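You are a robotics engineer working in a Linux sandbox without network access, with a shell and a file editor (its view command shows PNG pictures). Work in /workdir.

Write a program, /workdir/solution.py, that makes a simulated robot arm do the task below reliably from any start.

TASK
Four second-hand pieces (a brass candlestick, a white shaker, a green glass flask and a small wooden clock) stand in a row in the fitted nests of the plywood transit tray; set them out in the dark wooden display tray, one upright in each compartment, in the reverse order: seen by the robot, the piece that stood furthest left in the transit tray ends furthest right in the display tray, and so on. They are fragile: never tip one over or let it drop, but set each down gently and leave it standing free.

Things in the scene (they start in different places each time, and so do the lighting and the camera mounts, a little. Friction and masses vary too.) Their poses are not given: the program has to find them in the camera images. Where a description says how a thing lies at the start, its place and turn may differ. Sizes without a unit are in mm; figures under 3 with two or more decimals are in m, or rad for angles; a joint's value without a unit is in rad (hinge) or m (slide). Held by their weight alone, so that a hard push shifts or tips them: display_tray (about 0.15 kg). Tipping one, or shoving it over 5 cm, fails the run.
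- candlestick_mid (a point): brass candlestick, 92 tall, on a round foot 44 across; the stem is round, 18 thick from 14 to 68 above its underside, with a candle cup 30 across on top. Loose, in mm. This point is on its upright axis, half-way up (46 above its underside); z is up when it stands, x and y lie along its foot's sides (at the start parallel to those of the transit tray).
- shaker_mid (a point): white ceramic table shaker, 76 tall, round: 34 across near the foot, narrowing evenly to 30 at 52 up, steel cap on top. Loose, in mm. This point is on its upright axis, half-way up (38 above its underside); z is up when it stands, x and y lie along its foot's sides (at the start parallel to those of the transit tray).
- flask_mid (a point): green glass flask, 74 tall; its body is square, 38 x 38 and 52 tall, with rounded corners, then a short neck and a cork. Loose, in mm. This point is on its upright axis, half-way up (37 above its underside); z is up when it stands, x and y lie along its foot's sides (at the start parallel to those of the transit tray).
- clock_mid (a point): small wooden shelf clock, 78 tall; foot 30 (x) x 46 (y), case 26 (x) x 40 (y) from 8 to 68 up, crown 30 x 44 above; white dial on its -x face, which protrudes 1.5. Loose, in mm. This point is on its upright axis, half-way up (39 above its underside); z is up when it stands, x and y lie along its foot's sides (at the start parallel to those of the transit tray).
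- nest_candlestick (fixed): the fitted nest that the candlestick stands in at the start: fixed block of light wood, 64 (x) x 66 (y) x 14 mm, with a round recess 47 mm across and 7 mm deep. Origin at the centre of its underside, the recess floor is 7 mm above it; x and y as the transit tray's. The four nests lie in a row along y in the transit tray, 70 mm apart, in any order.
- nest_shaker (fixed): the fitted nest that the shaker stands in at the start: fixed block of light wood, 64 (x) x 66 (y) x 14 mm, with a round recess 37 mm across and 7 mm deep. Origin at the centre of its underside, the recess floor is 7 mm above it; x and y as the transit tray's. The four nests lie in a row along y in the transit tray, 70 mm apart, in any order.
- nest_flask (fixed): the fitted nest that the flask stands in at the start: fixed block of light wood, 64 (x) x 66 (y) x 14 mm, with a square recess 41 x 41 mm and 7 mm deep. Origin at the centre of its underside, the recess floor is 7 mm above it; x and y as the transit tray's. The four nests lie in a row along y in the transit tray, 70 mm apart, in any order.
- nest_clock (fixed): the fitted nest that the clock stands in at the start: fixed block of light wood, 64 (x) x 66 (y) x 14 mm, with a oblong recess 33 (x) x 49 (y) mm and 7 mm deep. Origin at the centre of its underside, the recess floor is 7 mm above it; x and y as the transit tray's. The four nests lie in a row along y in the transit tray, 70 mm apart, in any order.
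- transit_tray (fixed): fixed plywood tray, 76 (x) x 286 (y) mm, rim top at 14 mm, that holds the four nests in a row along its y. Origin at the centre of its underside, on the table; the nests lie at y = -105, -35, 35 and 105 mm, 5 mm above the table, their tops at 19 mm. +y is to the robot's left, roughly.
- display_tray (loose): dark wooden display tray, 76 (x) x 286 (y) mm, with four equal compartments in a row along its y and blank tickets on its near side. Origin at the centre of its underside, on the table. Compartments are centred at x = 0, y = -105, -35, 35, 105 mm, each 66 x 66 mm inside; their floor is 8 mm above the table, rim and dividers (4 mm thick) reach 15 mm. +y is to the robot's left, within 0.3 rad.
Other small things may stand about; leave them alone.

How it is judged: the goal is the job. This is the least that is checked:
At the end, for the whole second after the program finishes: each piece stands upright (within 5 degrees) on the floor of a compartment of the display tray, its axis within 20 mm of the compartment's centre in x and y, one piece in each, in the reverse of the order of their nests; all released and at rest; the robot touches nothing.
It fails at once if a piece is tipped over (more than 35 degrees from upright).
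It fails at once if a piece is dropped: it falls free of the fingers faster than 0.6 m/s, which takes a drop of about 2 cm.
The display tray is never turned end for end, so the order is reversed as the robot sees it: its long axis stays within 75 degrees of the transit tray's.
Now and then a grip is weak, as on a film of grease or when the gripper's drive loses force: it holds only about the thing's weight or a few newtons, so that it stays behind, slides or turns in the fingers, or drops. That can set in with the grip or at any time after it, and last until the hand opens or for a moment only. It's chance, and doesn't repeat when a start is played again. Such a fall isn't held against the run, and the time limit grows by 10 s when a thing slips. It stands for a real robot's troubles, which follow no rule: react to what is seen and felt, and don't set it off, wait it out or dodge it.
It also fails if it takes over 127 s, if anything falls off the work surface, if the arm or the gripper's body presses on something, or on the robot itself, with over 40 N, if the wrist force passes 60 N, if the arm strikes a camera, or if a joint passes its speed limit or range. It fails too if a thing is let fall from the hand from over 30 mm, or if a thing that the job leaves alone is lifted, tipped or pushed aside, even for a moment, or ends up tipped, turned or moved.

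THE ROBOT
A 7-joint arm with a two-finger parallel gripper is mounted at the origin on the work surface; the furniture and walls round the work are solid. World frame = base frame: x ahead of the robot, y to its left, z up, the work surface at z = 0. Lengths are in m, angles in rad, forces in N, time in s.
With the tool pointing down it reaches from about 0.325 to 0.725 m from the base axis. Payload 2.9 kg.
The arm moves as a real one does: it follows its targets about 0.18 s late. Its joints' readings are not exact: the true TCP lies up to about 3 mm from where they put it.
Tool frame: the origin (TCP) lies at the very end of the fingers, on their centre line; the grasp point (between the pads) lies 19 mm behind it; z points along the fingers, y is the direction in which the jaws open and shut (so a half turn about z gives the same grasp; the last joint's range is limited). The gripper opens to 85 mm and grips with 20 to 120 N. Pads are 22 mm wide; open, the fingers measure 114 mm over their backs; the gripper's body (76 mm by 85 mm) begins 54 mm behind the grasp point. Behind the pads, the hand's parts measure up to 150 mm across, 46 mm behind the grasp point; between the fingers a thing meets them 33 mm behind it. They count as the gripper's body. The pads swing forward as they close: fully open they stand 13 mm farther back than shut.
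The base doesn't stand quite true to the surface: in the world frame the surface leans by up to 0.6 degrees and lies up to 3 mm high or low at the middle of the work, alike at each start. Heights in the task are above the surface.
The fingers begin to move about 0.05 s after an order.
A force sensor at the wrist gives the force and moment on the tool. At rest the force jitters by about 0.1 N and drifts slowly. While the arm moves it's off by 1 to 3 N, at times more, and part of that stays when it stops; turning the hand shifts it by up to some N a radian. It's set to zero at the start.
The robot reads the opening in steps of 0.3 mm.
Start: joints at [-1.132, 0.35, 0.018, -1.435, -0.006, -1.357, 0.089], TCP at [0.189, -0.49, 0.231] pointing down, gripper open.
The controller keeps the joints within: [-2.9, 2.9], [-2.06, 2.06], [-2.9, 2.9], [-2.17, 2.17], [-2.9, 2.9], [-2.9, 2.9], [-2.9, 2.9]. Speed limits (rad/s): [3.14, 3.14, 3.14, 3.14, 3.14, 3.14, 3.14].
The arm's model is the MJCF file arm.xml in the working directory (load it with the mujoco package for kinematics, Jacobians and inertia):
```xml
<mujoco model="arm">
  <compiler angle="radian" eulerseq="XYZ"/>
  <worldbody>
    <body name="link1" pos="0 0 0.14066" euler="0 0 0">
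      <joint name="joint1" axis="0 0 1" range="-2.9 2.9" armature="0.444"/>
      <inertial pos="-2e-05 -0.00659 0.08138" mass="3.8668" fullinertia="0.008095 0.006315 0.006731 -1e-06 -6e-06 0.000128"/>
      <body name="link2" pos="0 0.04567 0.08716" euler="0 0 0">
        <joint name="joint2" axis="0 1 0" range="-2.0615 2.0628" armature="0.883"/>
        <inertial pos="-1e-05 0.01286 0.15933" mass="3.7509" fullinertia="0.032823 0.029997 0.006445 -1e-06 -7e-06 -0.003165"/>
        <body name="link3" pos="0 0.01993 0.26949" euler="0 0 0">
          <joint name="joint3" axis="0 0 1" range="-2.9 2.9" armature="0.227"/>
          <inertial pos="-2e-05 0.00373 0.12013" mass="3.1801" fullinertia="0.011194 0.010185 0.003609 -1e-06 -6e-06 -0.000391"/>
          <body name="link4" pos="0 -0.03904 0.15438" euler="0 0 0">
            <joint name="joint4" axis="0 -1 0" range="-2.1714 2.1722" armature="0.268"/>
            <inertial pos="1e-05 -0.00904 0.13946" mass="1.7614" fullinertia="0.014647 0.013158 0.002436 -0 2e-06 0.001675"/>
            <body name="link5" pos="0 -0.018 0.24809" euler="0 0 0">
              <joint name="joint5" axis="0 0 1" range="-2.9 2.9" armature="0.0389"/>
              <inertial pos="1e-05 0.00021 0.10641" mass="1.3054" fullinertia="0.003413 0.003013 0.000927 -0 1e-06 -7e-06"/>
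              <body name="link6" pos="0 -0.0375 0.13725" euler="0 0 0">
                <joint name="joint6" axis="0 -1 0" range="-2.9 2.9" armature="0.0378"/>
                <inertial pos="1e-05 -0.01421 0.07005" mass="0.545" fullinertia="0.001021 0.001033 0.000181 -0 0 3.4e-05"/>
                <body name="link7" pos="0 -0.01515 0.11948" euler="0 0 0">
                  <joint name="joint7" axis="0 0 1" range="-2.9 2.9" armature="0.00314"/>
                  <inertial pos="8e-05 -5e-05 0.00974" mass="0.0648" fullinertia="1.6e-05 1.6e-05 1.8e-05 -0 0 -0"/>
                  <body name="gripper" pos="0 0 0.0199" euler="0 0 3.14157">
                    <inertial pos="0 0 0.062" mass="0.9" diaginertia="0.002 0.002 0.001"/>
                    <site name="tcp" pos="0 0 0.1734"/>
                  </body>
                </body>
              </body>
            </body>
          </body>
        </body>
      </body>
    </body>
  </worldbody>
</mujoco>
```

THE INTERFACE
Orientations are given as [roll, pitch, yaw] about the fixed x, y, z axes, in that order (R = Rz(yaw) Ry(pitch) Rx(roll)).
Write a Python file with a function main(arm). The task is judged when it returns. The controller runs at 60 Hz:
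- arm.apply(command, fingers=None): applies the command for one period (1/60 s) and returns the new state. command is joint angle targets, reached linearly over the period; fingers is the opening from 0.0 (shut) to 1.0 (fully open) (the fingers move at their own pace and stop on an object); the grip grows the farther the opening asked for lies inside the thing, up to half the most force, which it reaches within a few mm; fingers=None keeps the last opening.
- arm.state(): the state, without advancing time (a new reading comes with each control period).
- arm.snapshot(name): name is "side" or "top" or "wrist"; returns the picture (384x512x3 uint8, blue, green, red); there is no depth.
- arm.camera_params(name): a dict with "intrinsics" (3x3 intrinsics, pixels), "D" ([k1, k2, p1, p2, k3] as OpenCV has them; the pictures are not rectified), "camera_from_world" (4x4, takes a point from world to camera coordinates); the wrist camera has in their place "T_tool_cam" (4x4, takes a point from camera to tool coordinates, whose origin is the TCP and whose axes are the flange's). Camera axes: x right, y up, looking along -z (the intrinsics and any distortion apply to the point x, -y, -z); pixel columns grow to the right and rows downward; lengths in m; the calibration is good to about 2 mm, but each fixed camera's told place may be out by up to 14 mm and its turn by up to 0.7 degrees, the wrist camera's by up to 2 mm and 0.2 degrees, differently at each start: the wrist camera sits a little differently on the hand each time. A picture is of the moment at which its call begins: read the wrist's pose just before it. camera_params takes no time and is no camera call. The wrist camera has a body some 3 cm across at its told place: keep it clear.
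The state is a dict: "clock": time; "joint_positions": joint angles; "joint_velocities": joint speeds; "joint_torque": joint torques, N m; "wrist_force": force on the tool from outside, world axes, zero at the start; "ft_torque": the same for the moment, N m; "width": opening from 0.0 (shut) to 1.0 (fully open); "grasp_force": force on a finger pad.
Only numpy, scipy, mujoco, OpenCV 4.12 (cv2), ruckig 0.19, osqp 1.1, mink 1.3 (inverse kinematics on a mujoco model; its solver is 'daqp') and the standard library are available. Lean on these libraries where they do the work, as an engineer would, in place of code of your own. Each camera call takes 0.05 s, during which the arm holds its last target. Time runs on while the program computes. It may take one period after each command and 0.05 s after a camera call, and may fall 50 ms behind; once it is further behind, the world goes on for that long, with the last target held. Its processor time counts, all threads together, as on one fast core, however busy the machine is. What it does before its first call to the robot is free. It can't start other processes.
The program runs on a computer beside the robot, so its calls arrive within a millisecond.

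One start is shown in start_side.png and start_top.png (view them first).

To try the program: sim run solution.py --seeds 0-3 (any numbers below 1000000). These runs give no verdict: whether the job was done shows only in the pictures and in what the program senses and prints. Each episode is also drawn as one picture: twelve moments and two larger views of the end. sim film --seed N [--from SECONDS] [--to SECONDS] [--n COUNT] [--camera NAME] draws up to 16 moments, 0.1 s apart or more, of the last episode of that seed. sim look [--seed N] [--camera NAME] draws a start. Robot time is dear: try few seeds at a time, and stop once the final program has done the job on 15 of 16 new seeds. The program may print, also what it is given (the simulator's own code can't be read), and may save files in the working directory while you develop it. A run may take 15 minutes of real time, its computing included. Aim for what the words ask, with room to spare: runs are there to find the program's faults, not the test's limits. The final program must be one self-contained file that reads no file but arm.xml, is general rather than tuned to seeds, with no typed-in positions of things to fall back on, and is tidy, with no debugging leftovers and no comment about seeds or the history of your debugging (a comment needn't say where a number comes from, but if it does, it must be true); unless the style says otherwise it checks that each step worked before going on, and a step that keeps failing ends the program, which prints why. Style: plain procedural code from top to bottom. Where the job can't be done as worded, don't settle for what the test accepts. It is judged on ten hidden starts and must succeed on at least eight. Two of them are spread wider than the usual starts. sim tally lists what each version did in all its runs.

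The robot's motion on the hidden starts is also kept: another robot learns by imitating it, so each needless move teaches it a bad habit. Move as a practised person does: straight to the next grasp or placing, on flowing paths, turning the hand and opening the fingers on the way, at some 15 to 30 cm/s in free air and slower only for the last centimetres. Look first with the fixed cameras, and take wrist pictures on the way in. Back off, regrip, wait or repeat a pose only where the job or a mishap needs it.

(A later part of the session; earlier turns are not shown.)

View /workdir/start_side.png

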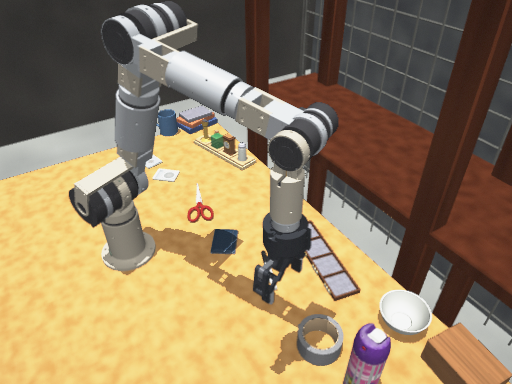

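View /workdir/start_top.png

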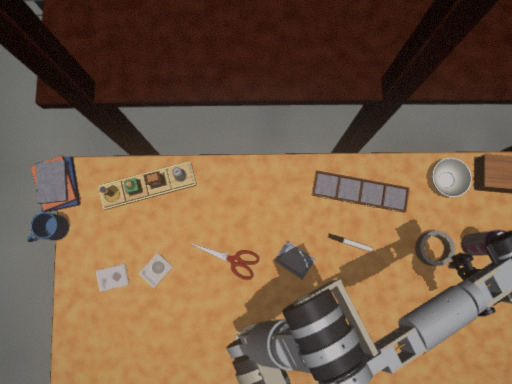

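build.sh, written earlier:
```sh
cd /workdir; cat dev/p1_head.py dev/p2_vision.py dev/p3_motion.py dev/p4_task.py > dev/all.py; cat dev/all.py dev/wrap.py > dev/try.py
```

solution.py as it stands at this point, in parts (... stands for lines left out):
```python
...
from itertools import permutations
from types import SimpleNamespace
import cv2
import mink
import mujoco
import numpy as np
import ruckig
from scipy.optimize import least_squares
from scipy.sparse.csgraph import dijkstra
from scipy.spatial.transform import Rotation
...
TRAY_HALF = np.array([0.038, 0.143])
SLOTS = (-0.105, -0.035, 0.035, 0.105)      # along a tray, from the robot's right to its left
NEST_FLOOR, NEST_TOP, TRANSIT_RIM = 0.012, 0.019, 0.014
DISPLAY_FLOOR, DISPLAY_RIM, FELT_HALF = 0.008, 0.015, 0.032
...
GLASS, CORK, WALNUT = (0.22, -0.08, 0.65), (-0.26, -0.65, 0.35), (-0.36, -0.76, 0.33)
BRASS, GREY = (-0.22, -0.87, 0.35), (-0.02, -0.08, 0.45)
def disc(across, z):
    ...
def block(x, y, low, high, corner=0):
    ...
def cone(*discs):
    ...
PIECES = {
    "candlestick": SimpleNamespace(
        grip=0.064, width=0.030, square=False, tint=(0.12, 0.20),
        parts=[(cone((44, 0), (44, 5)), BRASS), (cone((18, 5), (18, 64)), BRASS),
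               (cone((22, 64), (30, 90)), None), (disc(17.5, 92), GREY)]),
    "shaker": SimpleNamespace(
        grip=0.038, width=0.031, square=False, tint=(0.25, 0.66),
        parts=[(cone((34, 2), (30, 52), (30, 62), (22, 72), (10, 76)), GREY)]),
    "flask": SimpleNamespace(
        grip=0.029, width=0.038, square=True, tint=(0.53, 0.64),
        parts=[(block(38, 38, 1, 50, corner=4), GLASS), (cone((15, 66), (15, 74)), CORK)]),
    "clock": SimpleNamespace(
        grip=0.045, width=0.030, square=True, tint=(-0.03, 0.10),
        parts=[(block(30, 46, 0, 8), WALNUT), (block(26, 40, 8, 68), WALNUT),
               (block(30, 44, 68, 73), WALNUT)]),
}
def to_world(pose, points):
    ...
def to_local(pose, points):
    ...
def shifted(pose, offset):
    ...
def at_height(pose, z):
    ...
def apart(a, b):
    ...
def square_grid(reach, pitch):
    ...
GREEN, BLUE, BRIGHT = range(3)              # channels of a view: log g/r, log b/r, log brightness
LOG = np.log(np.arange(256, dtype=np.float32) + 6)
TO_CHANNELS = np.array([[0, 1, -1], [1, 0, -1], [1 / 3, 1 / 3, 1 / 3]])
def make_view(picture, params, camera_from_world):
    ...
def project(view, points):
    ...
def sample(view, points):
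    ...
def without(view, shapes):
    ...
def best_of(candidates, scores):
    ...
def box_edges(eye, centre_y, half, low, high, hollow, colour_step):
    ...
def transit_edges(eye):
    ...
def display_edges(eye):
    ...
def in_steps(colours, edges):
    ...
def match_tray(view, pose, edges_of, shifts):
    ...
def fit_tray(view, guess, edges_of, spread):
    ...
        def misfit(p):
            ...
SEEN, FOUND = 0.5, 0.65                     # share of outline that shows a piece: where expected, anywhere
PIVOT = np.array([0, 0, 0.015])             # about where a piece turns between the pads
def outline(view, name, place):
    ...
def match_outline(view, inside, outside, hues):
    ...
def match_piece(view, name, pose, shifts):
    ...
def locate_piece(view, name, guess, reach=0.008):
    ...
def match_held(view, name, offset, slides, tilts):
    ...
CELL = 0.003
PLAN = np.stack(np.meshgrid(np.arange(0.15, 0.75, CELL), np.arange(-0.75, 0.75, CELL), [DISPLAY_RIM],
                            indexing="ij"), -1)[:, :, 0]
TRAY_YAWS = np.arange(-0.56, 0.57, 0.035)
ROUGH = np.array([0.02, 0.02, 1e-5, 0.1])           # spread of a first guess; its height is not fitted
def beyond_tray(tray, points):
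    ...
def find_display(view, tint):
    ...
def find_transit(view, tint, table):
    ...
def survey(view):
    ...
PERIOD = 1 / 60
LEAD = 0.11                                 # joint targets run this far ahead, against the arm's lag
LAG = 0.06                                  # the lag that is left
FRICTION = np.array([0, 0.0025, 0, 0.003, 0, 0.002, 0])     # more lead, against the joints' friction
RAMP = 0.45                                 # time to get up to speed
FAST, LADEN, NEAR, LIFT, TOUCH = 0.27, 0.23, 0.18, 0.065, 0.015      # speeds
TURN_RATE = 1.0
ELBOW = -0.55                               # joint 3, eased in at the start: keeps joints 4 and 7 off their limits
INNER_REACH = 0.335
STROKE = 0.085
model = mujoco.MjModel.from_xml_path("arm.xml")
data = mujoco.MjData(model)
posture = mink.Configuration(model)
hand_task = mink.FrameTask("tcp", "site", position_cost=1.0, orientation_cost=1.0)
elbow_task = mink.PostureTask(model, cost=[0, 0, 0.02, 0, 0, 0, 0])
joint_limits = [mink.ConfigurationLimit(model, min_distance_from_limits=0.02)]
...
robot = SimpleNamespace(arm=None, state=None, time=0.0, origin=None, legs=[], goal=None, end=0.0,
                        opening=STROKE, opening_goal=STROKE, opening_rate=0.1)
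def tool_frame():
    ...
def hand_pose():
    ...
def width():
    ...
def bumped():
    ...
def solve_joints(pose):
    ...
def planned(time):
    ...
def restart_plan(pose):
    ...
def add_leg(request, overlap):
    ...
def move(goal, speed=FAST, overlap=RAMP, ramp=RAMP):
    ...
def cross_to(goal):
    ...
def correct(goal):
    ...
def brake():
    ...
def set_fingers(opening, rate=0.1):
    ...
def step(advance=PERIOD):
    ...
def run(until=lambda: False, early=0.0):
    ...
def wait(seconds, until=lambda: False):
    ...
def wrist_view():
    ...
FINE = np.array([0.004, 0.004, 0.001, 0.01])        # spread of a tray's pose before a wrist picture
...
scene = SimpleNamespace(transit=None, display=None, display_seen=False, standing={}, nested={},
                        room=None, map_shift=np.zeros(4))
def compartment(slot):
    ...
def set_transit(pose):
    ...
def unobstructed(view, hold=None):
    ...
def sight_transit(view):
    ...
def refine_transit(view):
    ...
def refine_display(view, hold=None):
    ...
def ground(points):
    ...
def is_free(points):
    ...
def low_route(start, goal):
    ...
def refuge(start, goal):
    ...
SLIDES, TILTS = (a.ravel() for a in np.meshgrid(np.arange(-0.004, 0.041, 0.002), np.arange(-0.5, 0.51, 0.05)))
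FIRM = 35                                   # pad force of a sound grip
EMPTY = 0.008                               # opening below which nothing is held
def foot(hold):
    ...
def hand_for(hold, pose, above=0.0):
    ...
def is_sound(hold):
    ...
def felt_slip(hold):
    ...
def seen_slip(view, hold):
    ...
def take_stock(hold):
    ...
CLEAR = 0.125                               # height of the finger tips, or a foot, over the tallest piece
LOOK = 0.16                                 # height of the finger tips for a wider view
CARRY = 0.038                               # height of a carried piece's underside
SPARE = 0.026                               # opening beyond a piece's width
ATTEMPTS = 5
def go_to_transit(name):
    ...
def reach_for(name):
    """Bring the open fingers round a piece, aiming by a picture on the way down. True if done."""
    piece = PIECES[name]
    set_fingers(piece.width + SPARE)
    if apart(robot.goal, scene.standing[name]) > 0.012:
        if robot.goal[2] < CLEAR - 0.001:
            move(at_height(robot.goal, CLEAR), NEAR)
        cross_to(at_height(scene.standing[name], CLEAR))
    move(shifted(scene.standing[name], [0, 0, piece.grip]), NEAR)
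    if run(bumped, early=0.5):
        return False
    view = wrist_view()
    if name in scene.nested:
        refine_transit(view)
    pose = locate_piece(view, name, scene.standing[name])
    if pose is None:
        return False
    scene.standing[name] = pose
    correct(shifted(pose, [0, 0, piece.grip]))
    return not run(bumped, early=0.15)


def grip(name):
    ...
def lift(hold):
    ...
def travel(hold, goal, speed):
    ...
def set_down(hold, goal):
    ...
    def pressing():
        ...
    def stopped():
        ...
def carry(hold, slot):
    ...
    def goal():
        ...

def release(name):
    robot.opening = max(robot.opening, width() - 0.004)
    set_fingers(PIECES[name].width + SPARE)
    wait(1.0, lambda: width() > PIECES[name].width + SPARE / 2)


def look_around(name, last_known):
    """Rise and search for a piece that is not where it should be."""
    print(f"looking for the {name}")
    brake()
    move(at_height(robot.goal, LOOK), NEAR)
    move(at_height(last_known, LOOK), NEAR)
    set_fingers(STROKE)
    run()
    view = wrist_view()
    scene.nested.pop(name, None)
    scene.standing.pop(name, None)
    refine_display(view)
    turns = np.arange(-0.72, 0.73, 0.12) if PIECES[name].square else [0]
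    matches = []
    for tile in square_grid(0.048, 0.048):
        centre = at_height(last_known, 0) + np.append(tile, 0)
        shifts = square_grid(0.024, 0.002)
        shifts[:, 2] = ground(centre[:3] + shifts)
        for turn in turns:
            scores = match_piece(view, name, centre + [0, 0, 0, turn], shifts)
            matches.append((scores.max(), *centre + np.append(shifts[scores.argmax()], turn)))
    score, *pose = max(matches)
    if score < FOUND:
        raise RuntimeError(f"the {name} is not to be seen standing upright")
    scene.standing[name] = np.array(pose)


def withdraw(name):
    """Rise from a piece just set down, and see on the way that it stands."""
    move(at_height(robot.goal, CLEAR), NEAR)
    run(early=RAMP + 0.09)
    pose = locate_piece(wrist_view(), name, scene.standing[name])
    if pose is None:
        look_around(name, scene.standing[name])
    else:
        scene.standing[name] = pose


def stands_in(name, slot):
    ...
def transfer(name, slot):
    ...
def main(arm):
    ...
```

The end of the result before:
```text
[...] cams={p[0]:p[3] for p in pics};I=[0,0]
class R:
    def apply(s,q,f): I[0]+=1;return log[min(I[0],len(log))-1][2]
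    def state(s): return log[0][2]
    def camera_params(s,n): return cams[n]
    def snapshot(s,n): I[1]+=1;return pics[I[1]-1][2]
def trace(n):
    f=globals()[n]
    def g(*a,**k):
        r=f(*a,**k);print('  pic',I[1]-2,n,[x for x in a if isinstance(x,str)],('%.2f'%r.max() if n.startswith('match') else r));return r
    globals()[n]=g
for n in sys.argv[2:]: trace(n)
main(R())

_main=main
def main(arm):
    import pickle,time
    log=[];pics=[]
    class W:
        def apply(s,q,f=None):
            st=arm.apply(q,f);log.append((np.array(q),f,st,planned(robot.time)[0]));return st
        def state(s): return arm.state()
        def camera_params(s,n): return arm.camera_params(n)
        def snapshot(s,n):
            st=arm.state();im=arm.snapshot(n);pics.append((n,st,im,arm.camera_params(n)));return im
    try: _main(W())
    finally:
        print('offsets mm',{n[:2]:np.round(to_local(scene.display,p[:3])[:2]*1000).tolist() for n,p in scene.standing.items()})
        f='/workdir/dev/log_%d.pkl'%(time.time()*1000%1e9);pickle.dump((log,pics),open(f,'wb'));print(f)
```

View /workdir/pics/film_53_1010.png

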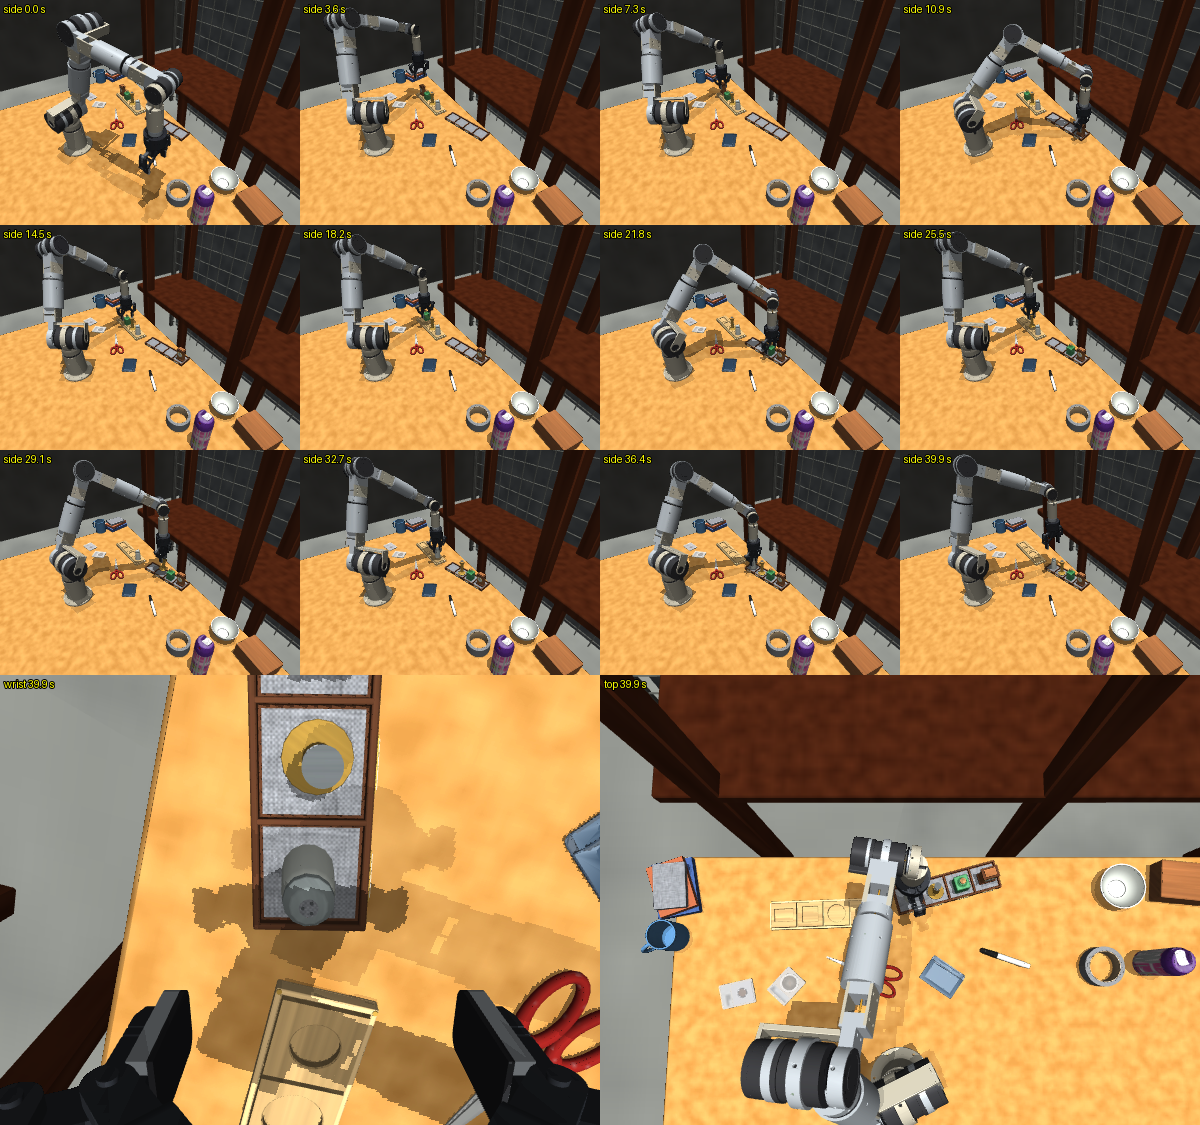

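```bash
cd /workdir; sed -n 320,640p dev/all.py
```

```bash
cd /workdir; cat dev/evalp.py dev/collect.py; ls -t dev/log_*.pkl | head -30; cat dev/verify.py
```

```text
        felt = (np.abs(x) < FELT_HALF) & (np.abs(y[..., None] - SLOTS).min(-1) < FELT_HALF)
        around = (beyond_tray(tray, patch) < 0.012) & ~felt
        scores = cv2.filter2D(grey, -1, np.float32(felt / felt.sum() - around / around.sum()))
        matches.append((scores.max(), *PLAN.reshape(-1, 3)[scores.argmax(), :2], 0, yaw))
    display = fit_tray(view, np.array(max(matches)[1:]), display_edges, ROUGH)
    if display is None:
        raise RuntimeError("the display tray is not to be seen in the top picture")
    return display


def find_transit(view, tint, table):
    """An outline with the green flask in one of its nests. Returns its pose and the pieces by slot."""
    colour = tint + table
    green = np.clip(np.minimum(colour[..., GREEN], colour[..., GREEN] - colour[..., BLUE]), 0, 0.3)
    green = cv2.GaussianBlur(green * (tint[..., BRIGHT] > -1.3), (0, 0), 0.012 / CELL)
    spot = PLAN.reshape(-1, 3)[green.argmax()]
    mid_height = NEST_FLOOR + 0.04
    flask = view.eye + (spot - view.eye) * (mid_height - view.eye[2]) / (spot[2] - view.eye[2])
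    shifts = square_grid(0.006, 0.003)
    matches = []
    for yaw in TRAY_YAWS:
        for slot, y in enumerate(SLOTS):
            pose = shifted(np.append(flask, yaw), [0, -y, -mid_height])
            scores = match_tray(view, pose, transit_edges, shifts)
            matches.append((scores.max(), pose + np.append(shifts[scores.argmax()], 0), slot))
    _, pose, flask_slot = max(matches, key=lambda match: match[0])
    transit = fit_tray(view, pose, transit_edges, ROUGH)
    if transit is None:
        raise RuntimeError("the transit tray is not to be seen in the top picture")

    places = np.array([[[0, y, mid_height]] for y in SLOTS]) + square_grid(0.012, 0.004)
    tints = (sample(view, to_world(transit, places)) - table).mean(1)[:, :2]
    order = min(permutations(PIECES),
                key=lambda names: np.square(tints - [PIECES[name].tint for name in names]).sum())
    if order[flask_slot] != "flask":
        raise RuntimeError("the pieces can't be told apart in the top picture")
    return transit, order


def survey(view):
    """Rough poses of the trays, the pieces by slot, and a map of the distance to the
    nearest thing that is neither tray nor bare table."""
    plan = sample(view, PLAN)
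    table = np.median(plan[plan[..., BLUE] < np.nanpercentile(plan[..., BLUE], 35)], axis=0)
    tint = np.nan_to_num(plan - table)
    display = find_display(view, tint)
    transit, order = find_transit(view, tint, table)
    bare = (np.abs(tint[..., BLUE]) < 0.35) & (np.abs(tint[..., GREEN] - 0.05) < 0.22)
    bare |= (beyond_tray(display, PLAN) < 0.012) | (beyond_tray(transit, PLAN) < 0.02)
    room = cv2.distanceTransform(cv2.medianBlur(bare.astype(np.uint8), 3), cv2.DIST_L2, 5) * CELL
    return transit, display, order, room


# ---------------------------------------------------------------- motion

PERIOD = 1 / 60
LEAD = 0.11                                 # joint targets run this far ahead, against the arm's lag
LAG = 0.06                                  # the lag that is left
FRICTION = np.array([0, 0.0025, 0, 0.003, 0, 0.002, 0])     # more lead, against the joints' friction
RAMP = 0.45                                 # time to get up to speed
FAST, LADEN, NEAR, LIFT, TOUCH = 0.27, 0.23, 0.18, 0.065, 0.015      # speeds
TURN_RATE = 1.0
ELBOW = -0.55                               # joint 3, eased in at the start: keeps joints 4 and 7 off their limits
INNER_REACH = 0.335
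STROKE = 0.085

model = mujoco.MjModel.from_xml_path("arm.xml")
data = mujoco.MjData(model)
posture = mink.Configuration(model)
hand_task = mink.FrameTask("tcp", "site", position_cost=1.0, orientation_cost=1.0)
elbow_task = mink.PostureTask(model, cost=[0, 0, 0.02, 0, 0, 0, 0])
joint_limits = [mink.ConfigurationLimit(model, min_distance_from_limits=0.02)]

# The planned pose is the origin plus the sum of the legs: straight moves that overlap in time,
# so that corners are rounded and corrections blend in.
robot = SimpleNamespace(arm=None, state=None, time=0.0, origin=None, legs=[], goal=None, end=0.0,
                        opening=STROKE, opening_goal=STROKE, opening_rate=0.1)


def tool_frame():
    data.qpos[:] = robot.state["joint_positions"]
    mujoco.mj_kinematics(model, data)
    frame = np.eye(4)
    frame[:3, :3], frame[:3, 3] = data.site_xmat[0].reshape(3, 3), data.site_xpos[0]
    return frame


def hand_pose():
    """At a yaw of zero the jaws work along x and the wrist camera is on the robot's right."""
    frame = tool_frame()
    return np.append(frame[:3, 3], np.arctan2(frame[0, 0], -frame[1, 0]))


def width():
    return robot.state["width"] * STROKE


def bumped():
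    return np.linalg.norm(robot.state["wrist_force"]) > 14


def solve_joints(pose):
    swung = np.sin(np.pi / 2 * min(robot.time / 1.3, 1)) ** 2
    elbow_task.set_target([0, 0, ELBOW * swung, 0, 0, 0, 0])
    turn = mink.SO3.from_rpy_radians(np.pi, 0, pose[3] - np.pi / 2)
    hand_task.set_target(mink.SE3.from_rotation_and_translation(turn, pose[:3]))
    for _ in range(2):
        change = mink.solve_ik(posture, [hand_task, elbow_task], 1.0, "daqp", 1e-4, limits=joint_limits)
        posture.integrate_inplace(change, 1.0)
    return posture.q


def planned(time):
    """The planned pose and velocity at a time."""
    total = np.array([robot.origin, np.zeros(4)])
    for start, leg in robot.legs:
        total += leg.at_time(min(max(time - start, 0), leg.duration))[:2]
    return total


def restart_plan(pose):
    robot.origin, robot.goal, robot.legs, robot.end = pose, pose, [], robot.time


def add_leg(request, overlap):
    leg = ruckig.Trajectory(4)
    ruckig.Ruckig(4).calculate(request, leg)
    start = max(robot.time, robot.end - overlap)
    robot.legs.append((start, leg))
    robot.goal = robot.goal + leg.at_time(leg.duration)[0]
    robot.end = max(robot.end, start + leg.duration)


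def move(goal, speed=FAST, overlap=RAMP, ramp=RAMP):
    """Queue a straight, jerk-limited leg to goal, which sets in overlap before the plan's end."""
    shift = goal - robot.goal
    limit = np.append(np.abs(shift[:3]) / (np.linalg.norm(shift[:3]) + 1e-9) * speed, TURN_RATE) + 1e-3
    request = ruckig.InputParameter(4)
    request.target_position = list(shift)
    request.max_velocity = list(limit)
    request.max_acceleration = list(limit * 2 / ramp)
    request.max_jerk = list(limit * 4 / ramp ** 2)
    request.synchronization = ruckig.Synchronization.Phase
    add_leg(request, overlap)


def cross_to(goal):
    """Queue a move through free air, bowed outwards if a straight one would pass too near the base."""
    line = np.linspace(robot.goal, goal, 21)
    radii = np.linalg.norm(line[:, :2], axis=1)
    k = radii.argmin()
    if radii[k] < INNER_REACH and 0 < k < 20:
        move(np.append(line[k, :2] * (INNER_REACH + 0.015) / radii[k], line[k, 2:]))
    move(goal)


def correct(goal):
    """Shift the end of the plan to goal, starting now."""
    move(goal, 0.08, overlap=np.inf, ramp=0.25)


def brake():
    """Drop the plan and come to rest."""
    pose, velocity = planned(robot.time)
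    restart_plan(pose)
    request = ruckig.InputParameter(4)
    request.control_interface = ruckig.ControlInterface.Velocity
    request.current_velocity = list(velocity)
    request.max_acceleration = [2, 2, 2, 8]
    request.max_jerk = [40, 40, 40, 160]
    add_leg(request, 0)
    run()


def set_fingers(opening, rate=0.1):
    robot.opening_goal, robot.opening_rate = opening, rate


def step(advance=PERIOD):
    robot.time += advance
    before = posture.q
    joints = solve_joints(planned(robot.time)[0])
    rates = (joints - before) / advance
    target = joints + LEAD * rates + FRICTION * np.tanh(rates / 0.02)
    # The base joint hunts after a sweep; adding part of its error to its target calms it.
    target[0] += 0.6 * (before[0] - LAG * rates[0] - robot.state["joint_positions"][0])
    target = np.clip(target, *model.jnt_range.T * 0.995)
    most = robot.opening_rate * advance
    robot.opening += np.clip(robot.opening_goal - robot.opening, -most, most)
    robot.state = robot.arm.apply(target, robot.opening / STROKE)


def run(until=lambda: False, early=0.0):
    """Follow the plan until it is within early of its end. True if until() came first."""
    while robot.time < robot.end - early:
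        step()
        if until():
            return True
    return False


def wait(seconds, until=lambda: False):
    for _ in range(round(seconds / PERIOD)):
        step()
        if until():
            return


def wrist_view():
    """A wrist picture in passing: two longer steps bridge the time the camera takes."""
    step(2.5 * PERIOD)
    params = robot.arm.camera_params("wrist")
    frame, hand = tool_frame(), hand_pose()
    picture = robot.arm.snapshot("wrist")
    step(2.5 * PERIOD)
    view = make_view(picture, params, np.linalg.inv(frame @ params["T_tool_cam"]))
    view.hand = hand
    return view


# ---------------------------------------------------------------- what is known of the scene

FINE = np.array([0.004, 0.004, 0.001, 0.01])        # spread of a tray's pose before a wrist picture

# standing: the pose of each piece that is not in the hand; nested: the slots of those not yet moved;
# room: the map from the survey, which lies map_shift away from where the wrist camera sees things.
scene = SimpleNamespace(transit=None, display=None, display_seen=False, standing={}, nested={},
                        room=None, map_shift=np.zeros(4))


def compartment(slot):
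    return shifted(scene.display, [0, SLOTS[slot], DISPLAY_FLOOR])


def set_transit(pose):
    """Take a new pose for the transit tray. Its error in the top picture is that of the rest too."""
    if not scene.display_seen:
        scene.display = scene.display + pose - scene.transit
        scene.map_shift = scene.map_shift + pose - scene.transit
    scene.transit = pose
    for name, slot in scene.nested.items():
        scene.standing[name] = shifted(pose, [0, SLOTS[slot], NEST_FLOOR])


def unobstructed(view, hold=None):
    """The view without the fingers, the standing pieces and the held one."""
    finger = block(50, 36, -2, 60)
    shapes = [to_world(view.hand, finger + [side * (width() / 2 + 0.025), 0, 0]) for side in (-1, 1)]
    poses = dict(scene.standing)
    if hold:
        poses[hold.name] = shifted(view.hand, foot(hold))
    for name, pose in poses.items():
        shapes.append(to_world(pose, np.vstack([vertices for vertices, _ in PIECES[name].parts])))
    return without(view, shapes)


def sight_transit(view):
    """Find the transit tray with its pieces, from the top camera's rough pose. True if found."""
    shifts = square_grid(0.039, 0.003)
    side = round(len(shifts) ** 0.5)
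    scores = match_tray(view, scene.transit, transit_edges, shifts)
    pieces = sum(cv2.dilate(match_piece(view, name, pose, shifts).reshape(side, side), np.ones((3, 3))).ravel()
                 for name, pose in scene.standing.items())
    best = (scores + pieces).argmax()
    if pieces[best] < FOUND:
        return False
    set_transit(scene.transit + np.append(shifts[best], 0))
    refine_transit(view)
    return True


def refine_transit(view):
    pose = fit_tray(unobstructed(view), scene.transit, transit_edges, FINE)
    if pose is not None:
        set_transit(pose)


def refine_display(view, hold=None):
    """Fit the display tray to a wrist picture. Close views tell height badly, so it is fitted only once."""
    view, guess, spread = unobstructed(view, hold), scene.display, FINE * [1, 1, 0.01, 1]
    if not scene.display_seen:
        shifts = square_grid(0.021, 0.003)
        guess = guess + np.append(shifts[match_tray(view, guess, display_edges, shifts).argmax()], 0)
        spread = FINE
    pose = fit_tray(view, guess, display_edges, spread)
    if pose is not None:
        scene.display, scene.display_seen = pose, True


def ground(points):
    """The height at which a piece would stand at each of points."""
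    to_transit, to_display = beyond_tray(scene.transit, points), beyond_tray(scene.display, points)
    nests = to_world(scene.transit, [[0, y, 0] for y in SLOTS])
    to_nest = np.linalg.norm(points[:, None, :2] - nests[:, :2], axis=-1).min(1)
    table = np.where(to_transit < to_display, scene.transit[2], scene.display[2])
    return table + np.select([to_nest < 0.005, to_transit < 0, to_display < 0],
                             [NEST_FLOOR, NEST_TOP, DISPLAY_FLOOR])


def is_free(points):
    """Whether a piece can be carried low at points: in reach, over tray or bare table,
    and clear of the standing pieces, with the fingers that stick out along x."""
    cells = np.round((points - scene.map_shift[:3] - PLAN[0, 0]) / CELL).astype(int)
    i, j = (np.clip(cells[..., axis], 0, PLAN.shape[axis] - 1) for axis in (0, 1))
    free = (scene.room[i, j] > 0.026) & (np.linalg.norm(points[..., :2], axis=-1) > INNER_REACH)
    for pose in scene.standing.values():
        x, y, _ = np.moveaxis(np.abs(to_local(pose, points)), -1, 0)
        free &= np.hypot(np.maximum(x - 0.028, 0), y) > 0.056
    return free


def low_route(start, goal):
    """The corners of the shortest free way from start to goal, both included, or None."""
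    corners = [[x, y, 0] for x in (-0.09, 0.09) for y in (-0.045, 0.045)]
    nodes = np.vstack([start[:3], goal[:3]] + [to_world(pose, corners) for pose in scene.standing.values()])
    lines = np.linspace(nodes[:, None], nodes[None], 60)
    lengths = np.linalg.norm(nodes[:, None, :2] - nodes[None, :, :2], axis=-1)
    cost, towards_goal = dijkstra((lengths + 0.02) * is_free(lines).all(0), indices=1, return_predecessors=True)
    if np.isinf(cost[0]):
        return None
    way = [0]
```

```text
import pickle,collections
exec(open('dev/all.py').read())
np.set_printoptions(precision=2,suppress=True,linewidth=170)
S=pickle.load(open('dev/samples.pkl','rb'));rng=np.random.default_rng(0)
for aug in (0,1):
  R=collections.defaultdict(list)
  for kind,f,im,c,T,hand,n,p in S:
    if aug:
        x=im.astype('f4');Y,X=np.mgrid[:384,:512];m=(.3*np.exp(-((X-rng.uniform(230,330))**2+(Y-rng.uniform(150,330))**2)/2/70**2))[...,None]
        x=x*(1-m)+m*cv2.resize(cv2.GaussianBlur(cv2.resize(x,(64,48)),(0,0),6),(512,384));im=np.clip(x*np.exp(rng.uniform(-.05,.05,3)),0,255).astype('u1')
    v=make_view(im,c,np.diag([1,-1,-1,1])@T);v.hand=hand
    if kind=='loc':
        sh=square_grid(.04,.002);sc=match_piece(v,n,p,sh);d=np.linalg.norm(sh,axis=1)
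        R[kind,n].append((sc[d<.005].max(),sc[d>.012].max(),sc[d<.005].max()-sc[d>.012].max()))
    else:
        sc=match_held(v,n,p,SLIDES,TILTS);u=(abs(SLIDES)<.003)&(abs(TILTS)<.06);far=(SLIDES>.011)
        R[kind,n].append((sc[u].max(),sc.max()-sc[u].max(),sc[u].max()-sc[far].max()))
  for k in sorted(R): print(aug,k,len(R[k]),'min',np.min(R[k],0),'med',np.median(R[k],0),'max',np.max(R[k],0))
import pickle,sys,glob,io,contextlib
S=[]
for f in sys.argv[1:]:
    g={};exec(open('dev/all.py').read(),g)
    log,pics=pickle.load(open(f,'rb'));cams={p[0]:p[3] for p in pics};I=[0,0]
    class R:
        def apply(s,q,f): I[0]+=1;return log[min(I[0],len(log))-1][2]
        def state(s): return log[0][2]
        def camera_params(s,n): return cams[n]
        def snapshot(s,n): I[1]+=1;return pics[I[1]-1][2]
    lp,ss=g['locate_piece'],g['seen_slip']
    def L(v,n,p):
        r=lp(v,n,p);S.append(('loc',f,pics[I[1]-1][2],cams['wrist'],v.T,v.hand,n,p if r is None else r));return r
    def H(v,h): S.append(('held',f,pics[I[1]-1][2],cams['wrist'],v.T,v.hand,h.name,h.offset));return ss(v,h)
    g['locate_piece']=L;g['seen_slip']=H
    with contextlib.redirect_stdout(io.StringIO()): g['main'](R())
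pickle.dump(S,open('dev/samples.pkl','wb'));print(len(S))
dev/log_219998678.pkl
dev/log_219983769.pkl
dev/log_219479012.pkl
dev/log_219464651.pkl
dev/log_219183903.pkl
dev/log_219169936.pkl
dev/log_219169832.pkl
dev/log_219158962.pkl
dev/log_218967646.pkl
dev/log_218964939.pkl
dev/log_218958583.pkl
dev/log_218944423.pkl
dev/log_218437862.pkl
dev/log_218429698.pkl
dev/log_218428011.pkl
dev/log_218269992.pkl
dev/log_218269813.pkl
dev/log_218266659.pkl
dev/log_217993846.pkl
dev/log_217975840.pkl
dev/log_217939713.pkl
dev/log_217939653.pkl
dev/log_217932114.pkl
dev/log_217891424.pkl
dev/log_217805941.pkl
dev/log_217803183.pkl
dev/log_217802001.pkl
dev/log_217763449.pkl
dev/log_s117.pkl
dev/log_s112.pkl
import cv2,numpy as np,glob,subprocess,sys
for name,seeds in (('m.png',range(1000,1008)),('m1.png',range(1008,1016))):
    T=[]
    for s in seeds:
        a=cv2.imread(subprocess.run(['sim','look','--seed',str(s),'--camera','top'],capture_output=True,text=True).stdout.split()[-1])
        f=cv2.imread(glob.glob(f'pics/film_*_{s}.png')[0]);e=cv2.resize(f[675:,600:],(512,384))
        c=lambda x:cv2.resize(x[135:250,70:440],None,fx=1.9,fy=1.9,interpolation=cv2.INTER_CUBIC)
        l=np.vstack([c(a),c(e)]);w=cv2.resize(f[675:,170:450],(270,l.shape[0]));o=np.hstack([l,w]);cv2.putText(o,str(s),(5,20),0,.7,(255,255,255),2);T.append(o)
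    cv2.imwrite(name,np.vstack([np.hstack(T[i:i+2]) for i in range(0,8,2)]))
```

```bash
cd /workdir; cat > dev/last.py <<'E'
import pickle,sys
exec(open('dev/all.py').read())
np.set_printoptions(precision=3,suppress=True,linewidth=170)
log,pics=pickle.load(open('dev/log_219998678.pkl','rb'))
robot.state=pics[-3][1]
ims=[]
for n,st,im,params in pics[-3:]:
    robot.state=st
    frame,hand=tool_frame(),hand_pose()
    v=make_view(im,params,np.linalg.inv(frame@params['T_tool_cam']))
    if not ims: g=at_height(hand,hand[2]-0.038-0.008)
    sh=square_grid(.03,.001)
    for z in (0.006,0.008,0.01):
        sc=match_piece(v,'shaker',at_height(g,z),sh);print(hand,z,sc.max(),sh[sc.argmax()])
    ims.append(im)
cv2.imwrite('m.png',np.hstack(ims))
E
python dev/last.py; python dev/evalp.py
```

View /workdir/m.png

```text
[ 0.47  -0.035  0.052  0.302] 0.006 0.5795442 [-0.004  0.009  0.   ]
[ 0.47  -0.035  0.052  0.302] 0.008 0.59427893 [-0.004  0.008  0.   ]
[ 0.47  -0.035  0.052  0.302] 0.01 0.60388654 [-0.003  0.007  0.   ]
[ 0.462 -0.027  0.062  0.3  ] 0.006 0.616903 [-0.006  0.009  0.   ]
[ 0.462 -0.027  0.062  0.3  ] 0.008 0.60963863 [-0.005  0.008  0.   ]
[ 0.462 -0.027  0.062  0.3  ] 0.01 0.6014245 [-0.005  0.007  0.   ]
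[ 0.462 -0.022  0.162  0.301] 0.006 0.7419907 [-0.005  0.007  0.   ]
[ 0.462 -0.022  0.162  0.301] 0.008 0.7436149 [-0.005  0.007  0.   ]
[ 0.462 -0.022  0.162  0.301] 0.01 0.7395309 [-0.005  0.006  0.   ]
0 ('held', 'candlestick') 34 min [0.91 0.   0.19] med [0.99 0.   0.33] max [1.   0.   0.41]
0 ('held', 'clock') 26 min [0.83 0.   0.05] med [1.   0.   0.27] max [1.   0.06 0.33]
0 ('held', 'flask') 30 min [1.   0.   0.25] med [1.   0.   0.29] max [1.   0.   0.32]
0 ('held', 'shaker') 38 min [0.88 0.   0.06] med [0.99 0.   0.15] max [1.   0.01 0.2 ]
0 ('loc', 'candlestick') 15 min [0.86 0.25 0.53] med [1.   0.29 0.68] max [1.   0.42 0.75]
0 ('loc', 'clock') 15 min [0.98 0.42 0.43] med [1.   0.47 0.53] max [1.   0.56 0.58]
0 ('loc', 'flask') 16 min [0.93 0.35 0.46] med [0.99 0.41 0.57] max [1.   0.53 0.65]
0 ('loc', 'shaker') 15 min [0.78 0.36 0.33] med [0.99 0.47 0.5 ] max [1.   0.63 0.58]
1 ('held', 'candlestick') 34 min [0.84 0.   0.19] med [0.95 0.   0.35] max [1.   0.   0.47]
1 ('held', 'clock') 26 min [0.62 0.   0.08] med [0.98 0.   0.29] max [1.   0.04 0.38]
1 ('held', 'flask') 30 min [0.79 0.   0.14] med [0.97 0.   0.28] max [1.   0.   0.36]
1 ('held', 'shaker') 38 min [0.78 0.   0.03] med [0.96 0.   0.14] max [0.99 0.   0.21]
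1 ('loc', 'candlestick') 15 min [0.7  0.21 0.42] med [0.97 0.29 0.63] max [1.   0.41 0.79]
1 ('loc', 'clock') 15 min [ 0.21  0.23 -0.02] med [0.99 0.45 0.52] max [1.   0.53 0.65]
1 ('loc', 'flask') 16 min [0.78 0.3  0.33] med [0.95 0.4  0.54] max [1.   0.49 0.67]
1 ('loc', 'shaker') 15 min [0.55 0.36 0.15] med [0.97 0.47 0.47] max [1.   0.61 0.62]
```

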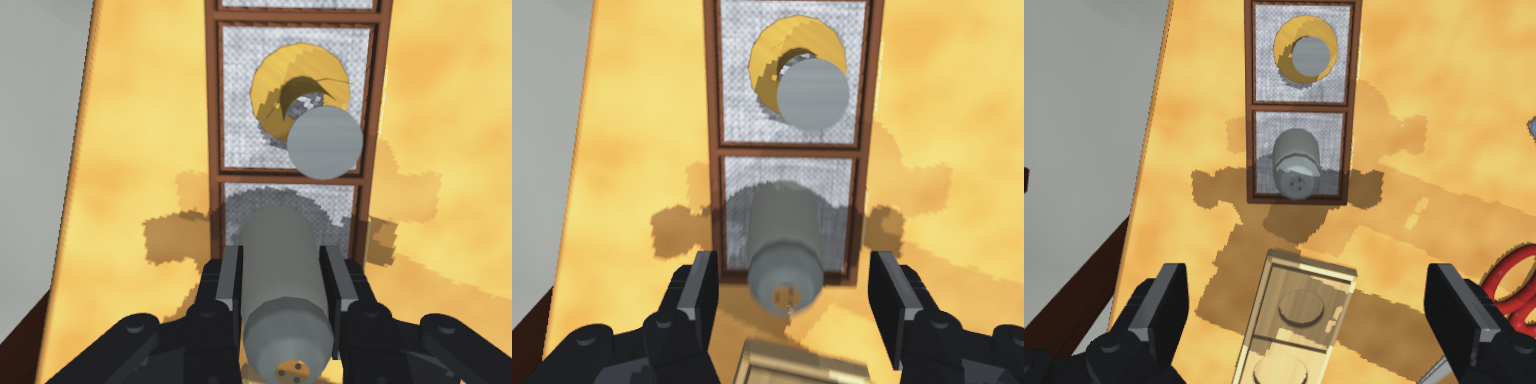

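```bash
cd /workdir; cat dev/inject2.py; sed "s#^log,pics=#exec(open('dev/inject2.py').read())\nlog,pics=#" dev/replay.py > dev/replay2.py; python dev/replay2.py dev/log_219998678.pkl locate_piece match_piece 2>&1 | tail -70 | cut -c1-150 | grep -v "^ *$" | awk '!/match_piece/ || NR<200' | tail -32
```

```text

_main2=main
def main(arm):
    # report a weak grip once the piece is out of its nest, and aim the return off to one side
    OFF=[(.003,0),(-.003,0),(0,.0035),(.003,-.003)]
    st={'t':None,'n':[],'w':0}
    _grip=grip
    def g(name):
        h=_grip(name)
        if h and name not in st['n']:
            o=OFF[len(st['n'])] if name!='clock' else (.003,0);st['n'].append(name);st['t']=robot.state['clock'];st['w']=h.width
            scene.standing[name]=shifted(scene.standing[name],[*o,0]);print('inject',name,o,'at %.1f'%st['t'])
        return h
    globals()['grip']=g
    class W:
        def apply(s,q,f=None):
            r=dict(arm.apply(q,f))
            if st['t'] is not None:
                if f*STROKE>st['w']+.002 and r['clock']>st['t']+.5: st['t']=None
                elif r['clock']>st['t']+.36: r['grasp_force']=min(r['grasp_force'],8.)
            return r
        def __getattr__(s,n): return getattr(arm,n)
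    _main2(W())
  pic 30 match_piece ['candlestick'] 1.00
  pic 30 locate_piece ['candlestick'] [0.4209 0.1692 0.0072 0.0489]
  pic 31 match_piece ['candlestick'] 1.00
  pic 31 locate_piece ['candlestick'] [0.4208 0.1693 0.0072 0.0472]
inject candlestick (0, 0.0035) at 24.6
the candlestick slipped: 0 mm down, 0 degrees, opening 27 mm, pad force 8 N
  pic 34 match_piece ['candlestick'] 0.65
  pic 34 locate_piece ['candlestick'] [0.4204 0.1719 0.0072 0.0477]
  pic 41 match_piece ['candlestick'] 0.87
  pic 41 locate_piece ['candlestick'] [ 0.4765 -0.0904 -0.0038  0.2878]
the candlestick stands in compartment 3 from the right
  pic 42 match_piece ['shaker'] 1.00
  pic 42 locate_piece ['shaker'] [0.4229 0.0982 0.0065 0.0482]
  pic 43 match_piece ['shaker'] 0.98
  pic 43 locate_piece ['shaker'] [0.4226 0.1002 0.0065 0.0472]
inject shaker (0.003, -0.003) at 32.2
the shaker slipped: 0 mm down, 0 degrees, opening 28 mm, pad force 8 N
  pic 46 match_piece ['shaker'] 0.83
  pic 46 locate_piece ['shaker'] [0.4295 0.0982 0.0065 0.0477]
  pic 51 match_piece ['shaker'] 0.45
  pic 51 locate_piece ['shaker'] None
looking for the shaker
  pic 52 match_piece ['shaker'] 0.10
  pic 52 match_piece ['shaker'] 0.58
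  pic 52 match_piece ['shaker'] 0.48
  pic 52 match_piece ['shaker'] 0.21
  pic 52 match_piece ['shaker'] 0.72
  pic 52 match_piece ['shaker'] 0.28
  pic 52 match_piece ['shaker'] 0.14
  pic 52 match_piece ['shaker'] 0.21
  pic 52 match_piece ['shaker'] 0.11
the shaker stands in compartment 4 from the right
```

```bash
cd /workdir; cat > dev/heights.py <<'E'
import pickle,sys
exec(open('dev/all.py').read())
if len(sys.argv)>2: exec(open('dev/inject2.py').read())
np.set_printoptions(precision=4,suppress=True,linewidth=170)
log,pics=pickle.load(open(sys.argv[1],'rb'))
cams={p[0]:p[3] for p in pics};I=[0,0]
class R:
    def apply(s,q,f): I[0]+=1;return log[min(I[0],len(log))-1][2]
    def state(s): return log[0][2]
    def camera_params(s,n): return cams[n]
    def snapshot(s,n): I[1]+=1;return pics[I[1]-1][2]
sd=set_down
def set_down(hold,goal):
    r=sd(hold,goal);print('   SD',hold.name,'transit z %.4f display z %.4f'%(scene.transit[2],scene.display[2]),'felt-goal mm %.1f'%(1000*(shifted(hand_pose(),foot(hold))[2]-goal()[2])),'offset',hold.offset);return r
main(R())
E
python dev/heights.py dev/log_219998678.pkl i | grep SD;python dev/heights.py dev/log_219983769.pkl i | grep SD; for f in $(ls -t dev/log_2*.pkl | sed -n 3,16p); do echo $f; python dev/heights.py $f 2>&1| grep SD|head -4; done
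```

```text
   SD clock transit z -0.0050 display z -0.0050 felt-goal mm 6.9 offset [-0.0004  0.0028 -0.0434]
   SD clock transit z -0.0050 display z -0.0118 felt-goal mm 0.0 offset [-0.0007  0.007  -0.0449]
   SD flask transit z -0.0054 display z -0.0118 felt-goal mm 6.8 offset [-0.0006  0.0028 -0.029 ]
   SD flask transit z -0.0054 display z -0.0118 felt-goal mm -0.8 offset [ 0.0005  0.0038 -0.0301]
   SD candlestick transit z -0.0048 display z -0.0118 felt-goal mm 6.3 offset [-0.0005  0.001  -0.063 ]
   SD candlestick transit z -0.0048 display z -0.0118 felt-goal mm 6.8 offset [-0.0002  0.0009 -0.0641]
   SD shaker transit z -0.0055 display z -0.0118 felt-goal mm 6.8 offset [-0.0009  0.0029 -0.0387]
   SD shaker transit z -0.0055 display z -0.0118 felt-goal mm 0.5 offset [-0.0001  0.0057 -0.0382]
   SD clock transit z -0.0015 display z -0.0015 felt-goal mm 6.6 offset [ 0.0015  0.0015 -0.0431]
   SD clock transit z -0.0015 display z -0.0025 felt-goal mm -5.2 offset [ 0.0011  0.0048 -0.0449]
   SD shaker transit z -0.0014 display z -0.0025 felt-goal mm 6.6 offset [ 0.0014  0.0021 -0.0381]
   SD shaker transit z -0.0014 display z -0.0025 felt-goal mm -4.3 offset [ 0.0005  0.0044 -0.0384]
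   SD candlestick transit z -0.0014 display z -0.0025 felt-goal mm 6.6 offset [ 0.0008  0.0002 -0.0631]
   SD candlestick transit z -0.0014 display z -0.0025 felt-goal mm -2.2 offset [ 0.0006  0.0021 -0.0642]
   SD candlestick transit z -0.0014 display z -0.0025 felt-goal mm 1.0 offset [ 0.0011  0.0021 -0.062 ]
   SD flask transit z -0.0015 display z -0.0025 felt-goal mm 6.9 offset [ 0.001   0.0013 -0.029 ]
   SD flask transit z -0.0015 display z -0.0025 felt-goal mm -5.8 offset [ 0.0008  0.0028 -0.0295]
dev/log_219479012.pkl
   SD candlestick transit z -0.0017 display z -0.0024 felt-goal mm 0.3 offset [-0.0004  0.0029 -0.0625]
   SD flask transit z -0.0021 display z -0.0024 felt-goal mm 0.7 offset [-0.0004  0.0023 -0.0293]
dev/log_219464651.pkl
   SD flask transit z -0.0015 display z -0.0013 felt-goal mm -0.2 offset [ 0.      0.0019 -0.0277]
   SD shaker transit z -0.0020 display z -0.0013 felt-goal mm -0.8 offset [ 0.0002  0.0012 -0.0374]
   SD candlestick transit z -0.0026 display z -0.0013 felt-goal mm -1.4 offset [-0.0001  0.0008 -0.0626]
   SD clock transit z -0.0029 display z -0.0013 felt-goal mm -1.7 offset [-0.0004  0.0009 -0.0443]
dev/log_219183903.pkl
   SD candlestick transit z -0.0017 display z -0.0024 felt-goal mm 0.3 offset [-0.0003  0.0043 -0.0626]
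   SD flask transit z -0.0022 display z -0.0024 felt-goal mm 0.1 offset [-0.0004  0.0029 -0.0295]
   SD clock transit z -0.0021 display z -0.0024 felt-goal mm 0.1 offset [-0.0003  0.004  -0.0449]
   SD shaker transit z -0.0019 display z -0.0024 felt-goal mm 0.5 offset [-0.0002  0.0039 -0.0382]
dev/log_219169936.pkl
   SD flask transit z -0.0016 display z -0.0012 felt-goal mm -0.3 offset [-0.      0.0018 -0.0271]
   SD shaker transit z -0.0019 display z -0.0012 felt-goal mm -0.8 offset [ 0.0002  0.001  -0.0374]
   SD candlestick transit z -0.0026 display z -0.0012 felt-goal mm -1.6 offset [-0.0001  0.0017 -0.0628]
   SD clock transit z -0.0028 display z -0.0012 felt-goal mm -1.9 offset [-0.0004  0.0015 -0.0445]
dev/log_219169832.pkl
   SD candlestick transit z -0.0013 display z -0.0022 felt-goal mm 1.4 offset [-0.0004  0.0029 -0.0627]
   SD clock transit z -0.0014 display z -0.0022 felt-goal mm 1.2 offset [-0.0004  0.0008 -0.0443]
   SD shaker transit z -0.0012 display z -0.0022 felt-goal mm 1.3 offset [ 0.      0.0012 -0.0378]
   SD flask transit z -0.0012 display z -0.0022 felt-goal mm -10.4 offset [-0.0003  0.0011 -0.0288]
dev/log_219158962.pkl
   SD shaker transit z -0.0005 display z -0.0025 felt-goal mm 1.9 offset [ 0.0008  0.001  -0.0364]
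   SD flask transit z -0.0005 display z -0.0025 felt-goal mm 1.8 offset [ 0.001   0.0006 -0.0285]
   SD candlestick transit z -0.0006 display z -0.0025 felt-goal mm 1.8 offset [ 0.0004  0.0005 -0.0629]
   SD clock transit z -0.0006 display z -0.0025 felt-goal mm 1.7 offset [ 0.0008  0.0015 -0.0454]
dev/log_218967646.pkl
   SD candlestick transit z 0.0054 display z -0.0026 felt-goal mm 7.4 offset [-0.0002 -0.0018 -0.0447]
dev/log_218964939.pkl
   SD candlestick transit z 0.0063 display z 0.0063 felt-goal mm 35.1 offset [ 0.0001 -0.0011 -0.0445]
dev/log_218958583.pkl
   SD flask transit z -0.0023 display z -0.0026 felt-goal mm 0.5 offset [-0.0001  0.0009 -0.0277]
dev/log_218944423.pkl
   SD shaker transit z -0.0013 display z -0.0033 felt-goal mm 2.0 offset [ 0.001   0.0001 -0.0367]
dev/log_218437862.pkl
   SD shaker transit z -0.0042 display z -0.0042 felt-goal mm 41.2 offset [ 0.0002  0.001  -0.0364]
   SD shaker transit z -0.0042 display z -0.0042 felt-goal mm -18.3 offset [-0.0006  0.0067 -0.0626]
dev/log_218429698.pkl
   SD flask transit z -0.0011 display z -0.0011 felt-goal mm -3.0 offset [-0.0002  0.0011 -0.0278]
   SD flask transit z -0.0011 display z -0.0017 felt-goal mm 1.2 offset [ 0.0004 -0.0023 -0.0295]
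dev/log_218428011.pkl
   SD flask transit z -0.0025 display z -0.0025 felt-goal mm -9.0 offset [ 0.      0.0027 -0.0277]
dev/log_218269992.pkl
```

```bash
cd /workdir; python - <<'E'
exec(open('dev/sub.py').read())
import glob
def where(t): return [f for f in glob.glob('dev/p[1-4]_*.py') if t in open(f).read()][0]
f=where('def set_transit')
sub(f,('''        scene.map_shift = scene.map_shift + pose - scene.transit
    scene.transit = pose
''','''        scene.map_shift = scene.map_shift + pose - scene.transit
    scene.transit, scene.display = pose, at_height(scene.display, pose[2])
'''),
('''Close views tell height badly, so it is fitted only once."""
    view, guess, spread = unobstructed(view, hold), scene.display, FINE * [1, 1, 0.01, 1]
''','''Its height stays that of the transit tray."""
    view, guess = unobstructed(view, hold), scene.display
'''),
('''        spread = FINE
    pose = fit_tray(view, guess, display_edges, spread)
''','''    pose = fit_tray(view, guess, display_edges, FINE * [1, 1, 0.01, 1])
'''),
('''    table = np.where(to_transit < to_display, scene.transit[2], scene.display[2])
    return table + np.select([to_nest < 0.005, to_transit < 0, to_display < 0],
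                             [NEST_FLOOR, NEST_TOP, DISPLAY_FLOOR])
''','''    return scene.transit[2] + np.select([to_nest < 0.005, to_transit < 0, to_display < 0],
                                        [NEST_FLOOR, NEST_TOP, DISPLAY_FLOOR])
'''))
sub(where('def look_around'),('''    if score < FOUND:
        raise RuntimeError(f"the {name} is not''','''    if score < (SEEN if apart(pose, last_known) < 0.008 else FOUND):
        raise RuntimeError(f"the {name} is not'''),
('''    score, *pose = max(matches)
''','''    score, pose = max(matches, key=lambda match: match[0])
'''),
('''matches.append((scores.max(), *centre + np.append(shifts[scores.argmax()], turn)))''','''matches.append((scores.max(), centre + np.append(shifts[scores.argmax()], turn)))'''),
('''    scene.standing[name] = np.array(pose)
''','''    scene.standing[name] = pose
'''))
E
sh dev/build.sh; awk 'length>120' dev/all.py; python dev/heights.py dev/log_219464651.pkl | grep SD; sim run dev/try.py --seeds 1009-1010
```

```text
   SD flask transit z -0.0015 display z -0.0015 felt-goal mm 0.0 offset [ 0.      0.0019 -0.0277]
   SD shaker transit z -0.0020 display z -0.0020 felt-goal mm -0.1 offset [ 0.0002  0.0012 -0.0374]
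   SD candlestick transit z -0.0026 display z -0.0026 felt-goal mm -0.0 offset [-0.0001  0.0008 -0.0626]
   SD clock transit z -0.0029 display z -0.0029 felt-goal mm -0.1 offset [-0.0004  0.0009 -0.0443]
seed 1009: ran (30.01 s, 0.24 s of it while the program computed)
  peaks (forces smoothed over 0.04 s; joint_speed as a share of its limit): {'wrist_N': 10.5, 'joint_speed': 0.34}
  printed:
    the clock stands in compartment 4 from the right
    the shaker stands in compartment 3 from the right
    the candlestick stands in compartment 2 from the right
    the flask stands in compartment 1 from the right
    offsets mm {'cl': [1.0, 106.0], 'sh': [1.0, 33.0], 'ca': [1.0, -37.0], 'fl': [-1.0, -104.0]}
    /workdir/dev/log_220258187.pkl
seed 1010: ran (30.06 s, 0.23 s of it while the program computed)
  peaks (forces smoothed over 0.04 s; joint_speed as a share of its limit): {'wrist_N': 12.52, 'joint_speed': 0.38}
  printed:
    the clock stands in compartment 1 from the right
    the flask stands in compartment 2 from the right
    the candlestick stands in compartment 3 from the right
    the shaker stands in compartment 4 from the right
    offsets mm {'cl': [-3.0, -102.0], 'fl': [-1.0, -31.0], 'ca': [0.0, 40.0], 'sh': [0.0, 105.0]}
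    /workdir/dev/log_220289524.pkl
seed 1009 drawn, picture: /workdir/pics/film_55_1009.png
seed 1010 drawn, picture: /workdir/pics/film_55_1010.png
2 run
```

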